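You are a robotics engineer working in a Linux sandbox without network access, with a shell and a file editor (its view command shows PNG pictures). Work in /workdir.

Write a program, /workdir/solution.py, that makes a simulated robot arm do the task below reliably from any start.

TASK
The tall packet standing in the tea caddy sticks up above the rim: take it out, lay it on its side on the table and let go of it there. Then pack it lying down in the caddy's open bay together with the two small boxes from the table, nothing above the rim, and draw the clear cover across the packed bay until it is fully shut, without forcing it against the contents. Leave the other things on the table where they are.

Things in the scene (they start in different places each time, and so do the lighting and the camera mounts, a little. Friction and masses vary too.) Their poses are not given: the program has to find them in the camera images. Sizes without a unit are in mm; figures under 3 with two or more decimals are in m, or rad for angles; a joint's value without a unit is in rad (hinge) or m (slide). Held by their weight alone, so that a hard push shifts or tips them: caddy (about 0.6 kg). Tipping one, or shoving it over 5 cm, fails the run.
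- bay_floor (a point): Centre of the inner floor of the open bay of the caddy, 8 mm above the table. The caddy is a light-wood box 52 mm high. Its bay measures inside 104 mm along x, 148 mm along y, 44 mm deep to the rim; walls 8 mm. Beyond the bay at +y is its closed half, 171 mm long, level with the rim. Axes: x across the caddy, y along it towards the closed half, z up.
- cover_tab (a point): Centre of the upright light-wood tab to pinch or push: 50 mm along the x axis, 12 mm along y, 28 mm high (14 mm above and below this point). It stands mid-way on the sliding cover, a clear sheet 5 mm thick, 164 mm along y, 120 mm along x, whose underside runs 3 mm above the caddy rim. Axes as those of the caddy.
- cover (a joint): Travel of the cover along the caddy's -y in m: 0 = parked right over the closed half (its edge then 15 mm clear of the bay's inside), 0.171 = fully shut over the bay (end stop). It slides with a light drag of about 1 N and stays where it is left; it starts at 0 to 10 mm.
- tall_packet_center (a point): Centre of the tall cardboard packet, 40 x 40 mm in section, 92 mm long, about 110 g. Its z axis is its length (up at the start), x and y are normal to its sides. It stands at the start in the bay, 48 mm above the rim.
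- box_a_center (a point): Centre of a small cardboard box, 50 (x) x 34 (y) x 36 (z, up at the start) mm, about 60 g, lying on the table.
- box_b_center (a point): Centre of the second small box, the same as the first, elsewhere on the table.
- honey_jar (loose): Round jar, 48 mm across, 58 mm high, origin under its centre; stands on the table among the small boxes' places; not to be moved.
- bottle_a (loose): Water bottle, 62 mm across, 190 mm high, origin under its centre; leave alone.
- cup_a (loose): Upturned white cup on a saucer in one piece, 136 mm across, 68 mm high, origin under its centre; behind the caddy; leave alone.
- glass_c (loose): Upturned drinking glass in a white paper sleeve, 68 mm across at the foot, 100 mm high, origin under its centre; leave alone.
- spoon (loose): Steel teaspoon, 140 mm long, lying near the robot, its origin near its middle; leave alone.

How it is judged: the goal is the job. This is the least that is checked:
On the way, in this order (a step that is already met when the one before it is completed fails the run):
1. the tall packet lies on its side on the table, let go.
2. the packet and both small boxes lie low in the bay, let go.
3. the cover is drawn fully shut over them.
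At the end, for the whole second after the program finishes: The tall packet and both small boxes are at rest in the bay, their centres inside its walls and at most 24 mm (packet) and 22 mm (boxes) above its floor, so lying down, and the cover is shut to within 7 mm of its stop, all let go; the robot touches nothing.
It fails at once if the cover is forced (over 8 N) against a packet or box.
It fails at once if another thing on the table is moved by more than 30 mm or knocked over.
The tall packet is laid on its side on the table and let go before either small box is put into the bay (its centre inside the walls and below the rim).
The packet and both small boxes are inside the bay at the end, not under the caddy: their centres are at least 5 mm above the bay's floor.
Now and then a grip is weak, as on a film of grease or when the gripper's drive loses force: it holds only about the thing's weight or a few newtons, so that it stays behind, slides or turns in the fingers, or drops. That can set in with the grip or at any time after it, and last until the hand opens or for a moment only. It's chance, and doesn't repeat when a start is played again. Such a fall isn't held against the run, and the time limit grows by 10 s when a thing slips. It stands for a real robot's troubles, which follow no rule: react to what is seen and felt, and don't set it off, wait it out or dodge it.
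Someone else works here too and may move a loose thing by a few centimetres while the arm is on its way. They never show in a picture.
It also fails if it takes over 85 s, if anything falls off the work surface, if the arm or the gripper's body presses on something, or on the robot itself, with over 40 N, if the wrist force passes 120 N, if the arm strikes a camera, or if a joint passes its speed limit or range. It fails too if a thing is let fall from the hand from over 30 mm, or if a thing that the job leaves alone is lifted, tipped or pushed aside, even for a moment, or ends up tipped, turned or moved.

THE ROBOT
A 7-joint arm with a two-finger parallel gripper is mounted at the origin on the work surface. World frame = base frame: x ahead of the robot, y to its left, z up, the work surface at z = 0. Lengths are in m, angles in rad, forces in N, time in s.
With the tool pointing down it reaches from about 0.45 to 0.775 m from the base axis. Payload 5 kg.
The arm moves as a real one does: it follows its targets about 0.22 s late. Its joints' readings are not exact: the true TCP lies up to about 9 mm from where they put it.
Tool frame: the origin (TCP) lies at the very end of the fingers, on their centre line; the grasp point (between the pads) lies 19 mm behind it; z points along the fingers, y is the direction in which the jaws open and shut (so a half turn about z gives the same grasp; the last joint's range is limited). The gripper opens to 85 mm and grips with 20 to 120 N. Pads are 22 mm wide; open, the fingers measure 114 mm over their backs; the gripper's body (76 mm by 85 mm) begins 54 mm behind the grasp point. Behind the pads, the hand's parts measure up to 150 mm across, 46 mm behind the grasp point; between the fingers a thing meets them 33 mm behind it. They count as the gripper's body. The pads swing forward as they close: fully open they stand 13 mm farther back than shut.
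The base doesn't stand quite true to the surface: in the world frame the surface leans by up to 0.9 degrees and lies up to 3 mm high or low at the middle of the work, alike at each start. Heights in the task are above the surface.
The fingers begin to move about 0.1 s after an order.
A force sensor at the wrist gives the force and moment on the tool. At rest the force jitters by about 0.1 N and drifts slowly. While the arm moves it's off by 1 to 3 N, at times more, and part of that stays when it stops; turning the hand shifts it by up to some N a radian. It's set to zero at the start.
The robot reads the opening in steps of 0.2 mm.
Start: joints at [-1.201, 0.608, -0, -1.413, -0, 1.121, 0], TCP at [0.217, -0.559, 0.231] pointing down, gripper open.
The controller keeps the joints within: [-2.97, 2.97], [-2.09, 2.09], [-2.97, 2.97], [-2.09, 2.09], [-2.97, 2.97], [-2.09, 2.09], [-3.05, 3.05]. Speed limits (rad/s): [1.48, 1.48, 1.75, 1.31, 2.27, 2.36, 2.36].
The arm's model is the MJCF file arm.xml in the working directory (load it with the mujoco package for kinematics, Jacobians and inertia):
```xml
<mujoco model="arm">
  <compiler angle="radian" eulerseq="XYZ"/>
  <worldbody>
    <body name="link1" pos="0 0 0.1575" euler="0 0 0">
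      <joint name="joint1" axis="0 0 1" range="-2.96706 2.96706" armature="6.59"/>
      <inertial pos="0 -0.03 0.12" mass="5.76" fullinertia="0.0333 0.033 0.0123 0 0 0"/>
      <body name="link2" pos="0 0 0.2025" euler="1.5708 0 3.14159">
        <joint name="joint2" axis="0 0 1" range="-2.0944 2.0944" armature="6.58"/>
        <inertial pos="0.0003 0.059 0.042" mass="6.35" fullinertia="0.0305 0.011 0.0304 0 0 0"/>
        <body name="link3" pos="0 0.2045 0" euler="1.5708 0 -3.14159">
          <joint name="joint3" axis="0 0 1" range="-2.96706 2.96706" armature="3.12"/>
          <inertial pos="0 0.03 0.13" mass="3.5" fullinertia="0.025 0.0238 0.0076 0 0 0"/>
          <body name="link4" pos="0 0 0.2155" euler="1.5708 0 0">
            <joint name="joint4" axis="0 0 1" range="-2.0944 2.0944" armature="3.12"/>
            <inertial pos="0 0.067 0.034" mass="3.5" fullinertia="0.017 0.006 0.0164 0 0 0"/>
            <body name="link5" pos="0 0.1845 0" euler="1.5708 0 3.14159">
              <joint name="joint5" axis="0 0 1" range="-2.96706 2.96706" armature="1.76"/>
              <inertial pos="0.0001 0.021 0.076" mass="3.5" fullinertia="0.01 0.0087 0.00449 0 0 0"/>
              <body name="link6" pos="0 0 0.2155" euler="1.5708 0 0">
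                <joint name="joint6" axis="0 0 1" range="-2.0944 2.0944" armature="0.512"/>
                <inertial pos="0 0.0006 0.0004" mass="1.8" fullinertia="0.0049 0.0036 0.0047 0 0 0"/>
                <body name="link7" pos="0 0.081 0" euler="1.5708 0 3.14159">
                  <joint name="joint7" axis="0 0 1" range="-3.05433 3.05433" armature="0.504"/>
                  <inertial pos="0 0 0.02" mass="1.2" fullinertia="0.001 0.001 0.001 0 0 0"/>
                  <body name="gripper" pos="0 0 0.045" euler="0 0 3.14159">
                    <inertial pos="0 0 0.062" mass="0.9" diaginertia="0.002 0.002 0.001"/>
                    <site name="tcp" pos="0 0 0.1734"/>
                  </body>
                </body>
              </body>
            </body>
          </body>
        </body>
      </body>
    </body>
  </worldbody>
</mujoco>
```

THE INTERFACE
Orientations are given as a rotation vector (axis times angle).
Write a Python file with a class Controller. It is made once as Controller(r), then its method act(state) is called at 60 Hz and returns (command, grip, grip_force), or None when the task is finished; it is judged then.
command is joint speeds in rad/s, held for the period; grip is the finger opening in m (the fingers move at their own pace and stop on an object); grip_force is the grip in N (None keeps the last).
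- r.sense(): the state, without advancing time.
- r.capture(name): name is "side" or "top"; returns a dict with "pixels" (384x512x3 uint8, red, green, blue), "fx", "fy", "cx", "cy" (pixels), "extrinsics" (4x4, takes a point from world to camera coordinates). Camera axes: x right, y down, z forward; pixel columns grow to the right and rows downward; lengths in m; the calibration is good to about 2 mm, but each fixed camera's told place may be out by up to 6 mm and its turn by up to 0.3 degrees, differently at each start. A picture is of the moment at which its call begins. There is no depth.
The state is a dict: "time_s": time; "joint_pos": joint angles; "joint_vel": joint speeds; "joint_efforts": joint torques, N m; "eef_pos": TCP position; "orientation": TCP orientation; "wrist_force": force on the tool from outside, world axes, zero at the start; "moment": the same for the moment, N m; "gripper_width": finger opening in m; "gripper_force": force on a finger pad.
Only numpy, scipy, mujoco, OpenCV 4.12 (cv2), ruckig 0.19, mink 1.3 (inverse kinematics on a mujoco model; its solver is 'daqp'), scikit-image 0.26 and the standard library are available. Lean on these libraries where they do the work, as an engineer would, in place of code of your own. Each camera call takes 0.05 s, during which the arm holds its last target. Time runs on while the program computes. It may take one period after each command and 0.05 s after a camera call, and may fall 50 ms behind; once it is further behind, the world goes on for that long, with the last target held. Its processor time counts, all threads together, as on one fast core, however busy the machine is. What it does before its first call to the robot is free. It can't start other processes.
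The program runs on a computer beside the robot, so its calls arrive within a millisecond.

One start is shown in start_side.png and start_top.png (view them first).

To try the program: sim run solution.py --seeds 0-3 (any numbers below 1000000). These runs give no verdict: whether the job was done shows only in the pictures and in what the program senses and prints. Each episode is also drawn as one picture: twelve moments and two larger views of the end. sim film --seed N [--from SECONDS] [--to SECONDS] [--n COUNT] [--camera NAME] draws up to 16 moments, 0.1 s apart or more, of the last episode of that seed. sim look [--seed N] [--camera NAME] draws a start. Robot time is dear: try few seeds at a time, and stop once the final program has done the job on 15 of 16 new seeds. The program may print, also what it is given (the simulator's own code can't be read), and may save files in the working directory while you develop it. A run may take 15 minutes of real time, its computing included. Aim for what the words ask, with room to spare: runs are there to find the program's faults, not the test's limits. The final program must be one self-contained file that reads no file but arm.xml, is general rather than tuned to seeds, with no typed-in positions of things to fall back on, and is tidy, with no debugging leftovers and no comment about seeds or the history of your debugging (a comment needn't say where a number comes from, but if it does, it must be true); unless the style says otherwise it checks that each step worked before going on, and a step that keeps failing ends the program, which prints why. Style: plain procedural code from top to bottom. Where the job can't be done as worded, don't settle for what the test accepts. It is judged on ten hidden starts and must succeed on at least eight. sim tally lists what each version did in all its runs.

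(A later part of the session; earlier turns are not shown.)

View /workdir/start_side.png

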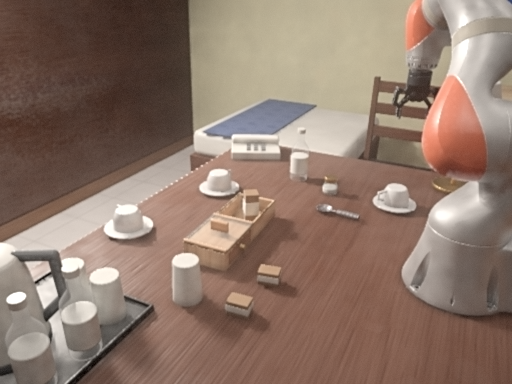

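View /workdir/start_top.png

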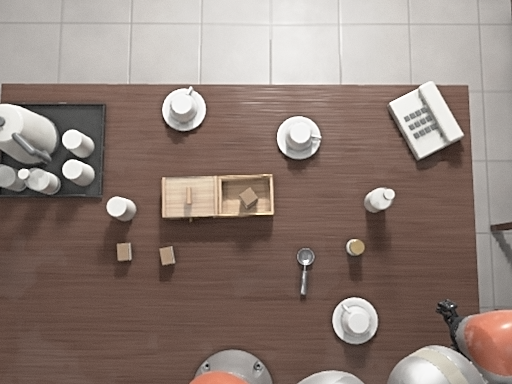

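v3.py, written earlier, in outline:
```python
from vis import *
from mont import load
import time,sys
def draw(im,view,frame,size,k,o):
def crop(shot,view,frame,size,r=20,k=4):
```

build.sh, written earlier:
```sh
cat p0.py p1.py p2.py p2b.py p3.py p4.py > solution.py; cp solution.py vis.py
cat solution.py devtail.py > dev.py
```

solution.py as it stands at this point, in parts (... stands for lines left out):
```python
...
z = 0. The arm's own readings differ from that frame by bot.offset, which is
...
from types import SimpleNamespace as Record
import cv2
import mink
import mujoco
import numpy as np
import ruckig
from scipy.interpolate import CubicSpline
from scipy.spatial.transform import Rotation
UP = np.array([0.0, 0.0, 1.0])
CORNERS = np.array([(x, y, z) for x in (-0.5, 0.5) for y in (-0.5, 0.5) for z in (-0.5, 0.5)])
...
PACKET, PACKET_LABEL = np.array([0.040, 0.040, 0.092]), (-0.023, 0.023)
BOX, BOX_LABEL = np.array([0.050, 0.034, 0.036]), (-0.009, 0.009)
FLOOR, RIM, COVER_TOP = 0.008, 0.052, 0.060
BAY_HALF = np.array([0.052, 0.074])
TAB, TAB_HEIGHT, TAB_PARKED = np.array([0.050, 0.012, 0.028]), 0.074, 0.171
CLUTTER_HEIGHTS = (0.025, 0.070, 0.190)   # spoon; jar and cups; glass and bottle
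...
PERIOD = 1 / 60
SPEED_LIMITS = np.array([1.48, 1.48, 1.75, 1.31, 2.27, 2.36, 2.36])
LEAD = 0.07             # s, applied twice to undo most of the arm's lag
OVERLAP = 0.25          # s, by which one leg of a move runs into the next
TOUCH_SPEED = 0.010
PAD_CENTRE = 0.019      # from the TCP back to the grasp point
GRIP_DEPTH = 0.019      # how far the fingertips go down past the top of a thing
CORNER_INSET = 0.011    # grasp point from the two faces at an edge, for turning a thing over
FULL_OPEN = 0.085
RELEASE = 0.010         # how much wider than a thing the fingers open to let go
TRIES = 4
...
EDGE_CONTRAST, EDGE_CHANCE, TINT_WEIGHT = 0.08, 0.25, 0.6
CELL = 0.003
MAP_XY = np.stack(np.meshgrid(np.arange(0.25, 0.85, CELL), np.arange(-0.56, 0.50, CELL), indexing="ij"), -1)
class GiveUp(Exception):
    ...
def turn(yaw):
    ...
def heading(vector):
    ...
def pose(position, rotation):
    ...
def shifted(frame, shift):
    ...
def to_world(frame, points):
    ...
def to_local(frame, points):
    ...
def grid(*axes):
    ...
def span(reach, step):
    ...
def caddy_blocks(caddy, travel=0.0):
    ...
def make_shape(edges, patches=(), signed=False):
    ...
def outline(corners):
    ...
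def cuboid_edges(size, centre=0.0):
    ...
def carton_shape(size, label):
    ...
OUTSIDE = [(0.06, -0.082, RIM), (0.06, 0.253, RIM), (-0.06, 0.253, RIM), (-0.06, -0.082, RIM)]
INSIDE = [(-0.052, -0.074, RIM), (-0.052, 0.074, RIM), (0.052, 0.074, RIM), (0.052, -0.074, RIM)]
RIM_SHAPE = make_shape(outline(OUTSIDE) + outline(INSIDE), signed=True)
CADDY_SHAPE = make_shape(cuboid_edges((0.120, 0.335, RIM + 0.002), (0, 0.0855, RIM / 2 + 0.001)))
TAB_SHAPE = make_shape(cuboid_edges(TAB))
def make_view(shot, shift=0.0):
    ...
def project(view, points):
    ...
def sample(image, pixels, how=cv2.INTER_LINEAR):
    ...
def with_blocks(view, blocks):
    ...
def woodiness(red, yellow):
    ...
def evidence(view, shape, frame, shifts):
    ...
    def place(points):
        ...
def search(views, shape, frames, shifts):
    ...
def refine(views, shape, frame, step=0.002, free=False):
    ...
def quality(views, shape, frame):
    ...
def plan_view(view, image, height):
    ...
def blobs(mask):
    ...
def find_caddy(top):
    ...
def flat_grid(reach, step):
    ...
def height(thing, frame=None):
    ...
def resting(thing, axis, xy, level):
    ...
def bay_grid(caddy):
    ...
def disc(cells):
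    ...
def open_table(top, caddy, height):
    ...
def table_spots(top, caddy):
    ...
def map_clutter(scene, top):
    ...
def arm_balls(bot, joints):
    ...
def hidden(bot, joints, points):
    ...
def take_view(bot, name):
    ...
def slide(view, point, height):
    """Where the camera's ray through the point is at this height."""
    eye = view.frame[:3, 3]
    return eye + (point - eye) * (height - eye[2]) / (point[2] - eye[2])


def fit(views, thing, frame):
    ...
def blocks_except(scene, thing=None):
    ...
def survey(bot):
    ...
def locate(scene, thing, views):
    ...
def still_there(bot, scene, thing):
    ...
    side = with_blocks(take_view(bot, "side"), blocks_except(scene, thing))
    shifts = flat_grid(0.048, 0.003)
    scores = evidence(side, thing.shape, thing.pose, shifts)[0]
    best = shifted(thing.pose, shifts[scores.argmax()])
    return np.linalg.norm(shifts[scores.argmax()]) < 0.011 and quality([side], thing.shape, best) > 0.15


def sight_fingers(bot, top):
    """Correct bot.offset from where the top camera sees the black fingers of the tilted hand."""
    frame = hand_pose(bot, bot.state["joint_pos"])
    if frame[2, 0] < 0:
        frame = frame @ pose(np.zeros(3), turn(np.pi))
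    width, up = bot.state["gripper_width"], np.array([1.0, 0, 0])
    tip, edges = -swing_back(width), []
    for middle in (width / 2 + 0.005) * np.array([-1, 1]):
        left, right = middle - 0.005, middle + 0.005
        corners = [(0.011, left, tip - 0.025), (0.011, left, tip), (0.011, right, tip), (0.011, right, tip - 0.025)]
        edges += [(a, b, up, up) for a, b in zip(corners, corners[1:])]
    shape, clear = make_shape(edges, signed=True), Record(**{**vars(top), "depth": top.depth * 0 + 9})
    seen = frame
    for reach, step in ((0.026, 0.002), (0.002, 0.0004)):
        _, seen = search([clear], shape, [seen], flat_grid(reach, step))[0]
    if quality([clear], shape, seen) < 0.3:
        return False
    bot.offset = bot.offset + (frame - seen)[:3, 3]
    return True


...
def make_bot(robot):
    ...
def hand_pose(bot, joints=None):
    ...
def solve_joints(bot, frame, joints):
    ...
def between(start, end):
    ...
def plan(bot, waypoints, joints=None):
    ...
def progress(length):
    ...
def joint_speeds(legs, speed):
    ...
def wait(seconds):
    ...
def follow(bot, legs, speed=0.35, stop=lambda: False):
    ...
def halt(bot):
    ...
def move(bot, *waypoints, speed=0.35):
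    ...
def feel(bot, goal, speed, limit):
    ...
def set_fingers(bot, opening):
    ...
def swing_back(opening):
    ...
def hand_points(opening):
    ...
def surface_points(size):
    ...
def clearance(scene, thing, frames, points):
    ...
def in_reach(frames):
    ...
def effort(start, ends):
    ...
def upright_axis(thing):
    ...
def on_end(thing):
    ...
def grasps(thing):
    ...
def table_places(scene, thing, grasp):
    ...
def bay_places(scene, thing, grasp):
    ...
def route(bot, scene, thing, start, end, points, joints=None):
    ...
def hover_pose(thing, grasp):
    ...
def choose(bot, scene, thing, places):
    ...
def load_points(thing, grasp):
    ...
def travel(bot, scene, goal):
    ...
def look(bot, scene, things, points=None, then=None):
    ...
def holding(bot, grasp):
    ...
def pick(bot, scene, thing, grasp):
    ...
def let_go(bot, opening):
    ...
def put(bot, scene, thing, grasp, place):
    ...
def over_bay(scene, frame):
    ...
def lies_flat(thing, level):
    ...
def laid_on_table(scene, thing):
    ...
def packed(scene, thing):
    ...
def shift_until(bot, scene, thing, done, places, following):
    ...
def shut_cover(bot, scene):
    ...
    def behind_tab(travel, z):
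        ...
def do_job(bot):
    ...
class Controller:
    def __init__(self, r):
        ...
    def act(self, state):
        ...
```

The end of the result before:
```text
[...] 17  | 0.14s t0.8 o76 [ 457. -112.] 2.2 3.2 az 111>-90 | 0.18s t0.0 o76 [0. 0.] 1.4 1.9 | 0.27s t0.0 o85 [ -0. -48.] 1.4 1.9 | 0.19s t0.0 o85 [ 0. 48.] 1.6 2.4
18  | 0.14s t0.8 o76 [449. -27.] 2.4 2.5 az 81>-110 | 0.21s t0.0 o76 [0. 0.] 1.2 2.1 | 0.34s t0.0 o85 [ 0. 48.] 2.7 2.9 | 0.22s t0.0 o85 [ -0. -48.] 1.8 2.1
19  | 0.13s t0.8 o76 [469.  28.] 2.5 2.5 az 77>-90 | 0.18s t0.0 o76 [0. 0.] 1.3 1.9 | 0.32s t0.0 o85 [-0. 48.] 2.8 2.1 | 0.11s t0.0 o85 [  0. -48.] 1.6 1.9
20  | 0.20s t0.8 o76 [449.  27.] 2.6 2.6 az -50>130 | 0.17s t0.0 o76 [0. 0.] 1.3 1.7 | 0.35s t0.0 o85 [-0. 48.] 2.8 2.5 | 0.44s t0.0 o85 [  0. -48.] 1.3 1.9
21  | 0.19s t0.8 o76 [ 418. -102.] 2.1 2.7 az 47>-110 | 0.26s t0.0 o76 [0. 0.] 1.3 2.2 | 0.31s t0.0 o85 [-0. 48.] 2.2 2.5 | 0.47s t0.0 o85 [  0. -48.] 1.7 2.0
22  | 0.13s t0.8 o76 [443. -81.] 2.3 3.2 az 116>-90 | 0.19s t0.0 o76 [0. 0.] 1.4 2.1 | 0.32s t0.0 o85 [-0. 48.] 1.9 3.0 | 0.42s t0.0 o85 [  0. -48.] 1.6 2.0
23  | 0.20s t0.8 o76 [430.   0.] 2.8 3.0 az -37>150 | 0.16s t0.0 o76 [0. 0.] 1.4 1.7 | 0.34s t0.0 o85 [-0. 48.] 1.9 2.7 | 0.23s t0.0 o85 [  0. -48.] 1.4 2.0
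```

```bash
cd /workdir; time sim run dev.py --seeds 2-3
```

```text
seed 2: stopped at 32.96 s: the force at the wrist passed 120 N (32.96 s, 1.36 s of it while the program computed)
  peaks (forces smoothed over 0.04 s; joint_speed as a share of its limit): {'wrist_N': 126.02, 'joint_speed': 0.6}; upsets: ['box_a was moved 19 mm at 25.7 s']
  printed:
    0.0 survey f50e1 [ 594. -103.] -18 ['the packet w[602. -93.  54.] c[ 4.6 12. ] up2 yaw57 h92', 'one box w[437. 353.  18.] c[-289.3  386.2] up2 yaw45 h36', 'the other box w[421. 196.  18.] c[-255.8  232.2] up2 yaw-43 h36']
    0.0  choose table_places tilt 0.8 w 40 open 76 at [430.   0.  20.] 0.22s
    3.3  sight True [ 26.  -23.6   0. ]
    6.0  pick None w 39.0 f 44 6.0s
    12.3   felt v=0.010 left [-0.  0. 13.] peak 2 M [258.6 102.7 141.8] 1.7s
    13.5  locate the packet w[456. -23.  20.] c[-155.7   34. ] up1 yaw-66 h40 d [ 26.  -23.2] q 0.43 0.42 0.03s shot 4
    13.5  choose bay_places tilt 0.0 w 40 open 76 at [ 594. -103.   28.] 0.04s
    17.2  pick None w 44.7 f 24 3.7s
    20.6   felt v=0.055 left [ 0. -0.  3.] peak 8 M [ 57.5   7.3 -18.8] 1.5s
    23.0  locate the packet w[ 598. -117.   28.] c[  8.7 -11.6] up1 yaw-0 h40 d [  4.7 -13.7] q 0.67 0.60 0.04s shot 7
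    23.0  locate one box w[436. 353.  18.] c[-289.6  386.4] up2 yaw44 h36 d [-0.3  0.3] q 0.67 0.54 0.03s shot 7
    23.0  choose bay_places tilt 0.0 w 50 open 85 at [608. -58.  26.] 0.21s
    27.1   felt v=0.090 left [ 0.   0.1 38.4] peak 68 M [ 568.7 -469.6  154.6] 0.9s
    27.8  pick the fingers met something w 84.9 f 0 4.8s
    one box: the fingers met something
    29.5  locate one box w[439. 349.  18.] c[-286.  383.] up2 yaw43 h36 d [ 2.4 -4.3] q 0.37 0.41 0.40s shot 10
    29.5  choose bay_places tilt 0.0 w 34 open 70 at [607. -63.  26.] 0.11s
seed 3: stopped at 22.63 s: the program stopped with an error, or used up its computing time (22.63 s, 0.43 s of it while the program computed)
  peaks (forces smoothed over 0.04 s; joint_speed as a share of its limit): {'wrist_N': 14.04, 'joint_speed': 0.6}; upsets: ['box_a was moved 25 mm at 1.1 s']
  printed:
    Traceback (most recent call last):
      File "/workdir/dev.py", line 1032, in act
        try: o=super().act(st)
               ~~~~~~~~~~~^^^^
      File "/workdir/dev.py", line 979, in act
        command = next(self.job, None)
      File "/workdir/dev.py", line 961, in do_job
        yield from shift_until(bot, scene, scene.packet, packed, bay_places, [first])
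      File "/workdir/dev.py", line 929, in shift_until
        yield from look(bot, scene, [thing] + also, then=(also or [thing])[0].pose[:3, 3])
      File "/workdir/dev.py", line 828, in look
        joints = plan(bot, [station])[-1][1][-1]
                 ~~~~~~~~~~~~~~~~~~~~^^^^
    TypeError: 'NoneType' object is not subscriptable
    0.0 survey b644a [ 576. -116.] -4 ['the packet w[ 562. -122.   54.] c[-13.9  -6.4] up2 yaw62 h92', 'one box w[396. 348.  18.] c[-215.3  449.1] up2 yaw83 h36', 'the other box w[ 445. -366.   18.] c[-112.3 -259.2] up2 yaw7 h36']
    0.0  choose table_places tilt 0.8 w 40 open 76 at [ 418. -102.   20.] 0.13s
    2.8  sight True [14.8 14.   0. ]
    5.4  pick None w 39.9 f 44 5.4s
    12.4   felt v=0.010 left [0.  0.  4.6] peak 18 M [-720.7  126.8   20.3] 2.5s
    13.5  locate the packet w[428. -90.  20.] c[-150.2   14.5] up0 yaw70 h40 d [10.  11.9] q 0.81 0.53 0.03s shot 4
    13.5  choose bay_places tilt 0.0 w 40 open 76 at [ 576. -116.   28.] 0.04s
    17.1  pick None w 39.7 f 28 3.7s
    21.5   felt v=0.010 left [-0.1 -0.  12.2] peak 17 M [ 56.8 304.6  27.4] 0.8s
seed 2 drawn, picture: /workdir/pics/film_28_2.png
seed 3 drawn, picture: /workdir/pics/film_28_3.png
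2 run

real	0m25.054s
user	0m0.019s
sys	0m0.015s
```

```bash
cd /workdir; cat > h1.py <<'E'
from v3 import *
import pickle
def L(i): return pickle.load(open('logs/%s.pkl'%i,'rb'))
if __name__=='__main__':
  out=[]
  for i in sys.argv[1:]:
    l=L(i);row=[]
    for k in (2,4,5):
        s=l['shots'][k];v=make_view(s['shot'],s['shift'] if s['name']=='side' else 0);st=s['state']
        f=pose(st['eef_pos'],Rotation.from_rotvec(st['orientation']).as_matrix());w=st['gripper_width']
        o=project(v,f[:3,3])[:2].astype(int)-40
        im=cv2.resize(s['shot']['pixels'][o[1]:o[1]+80,o[0]:o[0]+80],None,fx=7,fy=7,interpolation=cv2.INTER_CUBIC)
        for sd in(-1,1): draw(im,v,f@pose((0,sd*(w/2+.005),-swing_back(w)-.0125),np.eye(3)),np.array([.022,.01,.025]),7,o)
        row.append(im)
    out.append(np.hstack(row))
  cv2.imwrite('a.png',np.vstack(out)[:,:,::-1])
E
python h1.py f50e1 b644a
```

View /workdir/a.png

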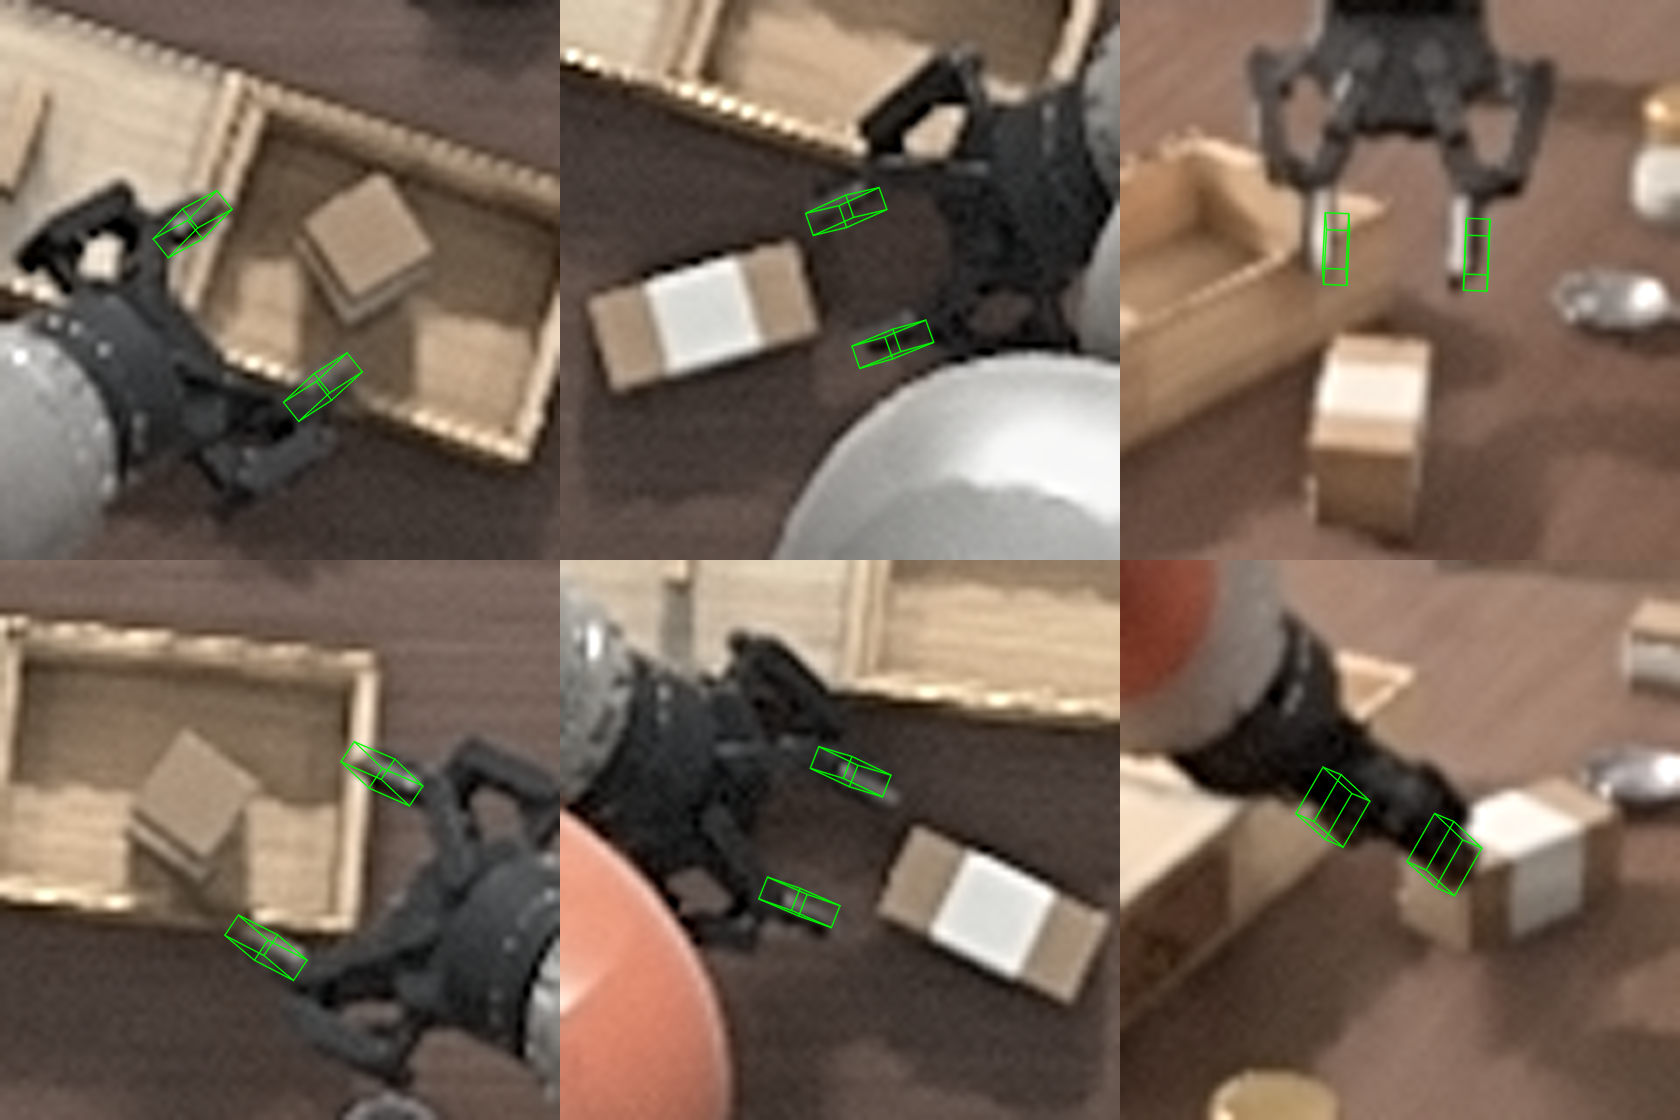

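```bash
cd /workdir; python - <<'E'
s=open('p2b.py').read()
s=s[:s.index("def sight_fingers")]+'''def hand_parts(opening):
    """The hand as convex parts, each a set of points in the tool frame."""
    half, tip = opening / 2, -swing_back(opening)
    drive = 0.68 - 0.8 * opening / FULL_OPEN
    crank = (0.0306 + 0.0318 * np.cos(drive), -0.108 + 0.0318 * np.sin(drive))
    knuckle, root = (half + 0.0255, tip - 0.051), (half + 0.0077, tip - 0.0445)
    links = [((0.0306, -0.108), crank, 0.011, 0.006), (crank, knuckle, 0.011, 0.006), (knuckle, root, 0.011, 0.006),
             ((0.0132, -0.102), root, 0.019, 0.005)]
    ring = np.array([(np.cos(a), np.sin(a)) for a in np.arange(12) * np.pi / 6])
    parts = [np.array([(x, *((np.array(end) + radius * spoke) * (side, 1)))
                       for end in ends for spoke in ring for x in (-wide, wide)])
             for *ends, wide, radius in links for side in (-1, 1)]
    palm = CORNERS * (0.050, 0.060, 0.03) - 0.104 * UP
    return parts + [palm, np.array([(*(0.0375 * spoke), z) for spoke in ring for z in (-0.115, -0.19)])]


def sight_hand(bot, top):
    """Where the top camera sees the dark grey outline of the tilted hand, less where the arm says it is."""
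    frame = hand_pose(bot, bot.state["joint_pos"])
    middle = to_world(frame, -0.09 * UP)
    cells = grid(span(0.125, 0.001), span(0.125, 0.001), [0]).reshape(251, 251, 3)
    light, red, yellow = np.moveaxis(sample(top.colour, project(top, middle + cells)), -1, 0)
    grey = np.interp(red + yellow, (0.04, 0.20), (1, 0)) * np.interp(light - np.median(top.colour[..., 0]), (0.1, 0.4), (1, 0))
    outline = np.zeros((201, 201), np.uint8)
    for part in hand_parts(bot.state["gripper_width"]):
        flat = (slide(top, to_world(frame, part), middle[2]) - middle)[:, 1::-1] / 0.001 + 100
        cv2.fillConvexPoly(outline, cv2.convexHull(np.round(flat * 16).astype(np.int32)), 1, shift=4)
    pattern = cv2.GaussianBlur(outline.astype(np.float32), (0, 0), 2) - cv2.GaussianBlur(outline.astype(np.float32), (0, 0), 6)
    forward = frame[:3, 2] / np.linalg.norm(frame[:2, 2])
    pattern *= cells[25:-25, 25:-25] @ forward > -0.045
    scores = cv2.matchTemplate(grey.astype(np.float32), pattern, cv2.TM_CCORR) / (pattern * outline).sum()
    row, column = np.unravel_index(scores.argmax(), scores.shape)
    #DBG
    return cells[100 + row, 100 + column] if scores.max() > 0.3 else None


'''
open('p2b.py','w').write(s)
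s=open('p2.py').read()
s=s.replace("(point - eye) * (height - eye[2]) / (point[2] - eye[2])","(point - eye) * (height - eye[2]) / (point - eye)[..., 2:]")
open('p2.py','w').write(s)
E
sh build.sh; cat > h2.py <<'E'
from h1 import *
import vis
src=open('solution.py').read();a=src.index('def sight_hand');src=src[a:src.index('\n\n\n',a)].replace("    return cells[","    global DBG; DBG=(grey,outline,row,column,scores.max(),sample(top.px,project(top,middle+cells)))\n    return cells[")
exec(src,vis.__dict__)
out=[]
for i in sys.argv[1:]:
    l=L(i)
    for s in l['shots'][2:]:
        if s['name']!='top' or Rotation.from_rotvec(s['state']['orientation']).as_matrix()[2,2]<-.8: continue
        b=make_bot(Record(sense=lambda:s['state']));v=make_view(s['shot']);v.px=s['shot']['pixels'];d=vis.sight_hand(b,v);g,o,r,c,m,px=vis.DBG
        print(i,round(s['state']['time_s'],1),None if d is None else -d*1e3,'%.2f'%m,'az %.0f'%np.degrees(heading(hand_pose(b)[:,2])))
        im=cv2.resize(np.hstack([px,np.dstack([g*255]*3).astype('u1')]),None,fx=2,fy=2)
        for k in cv2.findContours(o,cv2.RETR_LIST,cv2.CHAIN_APPROX_NONE)[0]: 
            for x in (0,502): cv2.polylines(im,[(k+(c,r))*2+(x,0)],True,(0,255,0))
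        out.append(im)
out=out[:4];cv2.imwrite('a.png',np.vstack([np.hstack(out[i:i+2]) for i in range(0,len(out)-1,2)])[:,:,::-1])
E
python h2.py f50e1 b644a
```

View /workdir/a.png

```text
f50e1 3.3 [ 2. -4. -0.] 0.41 az -51
f50e1 13.5 None 0.29 az 110
b644a 2.8 [-0.  3. -0.] 0.50 az 57
b644a 13.5 [ 4.  7. -0.] 0.32 az -110
```

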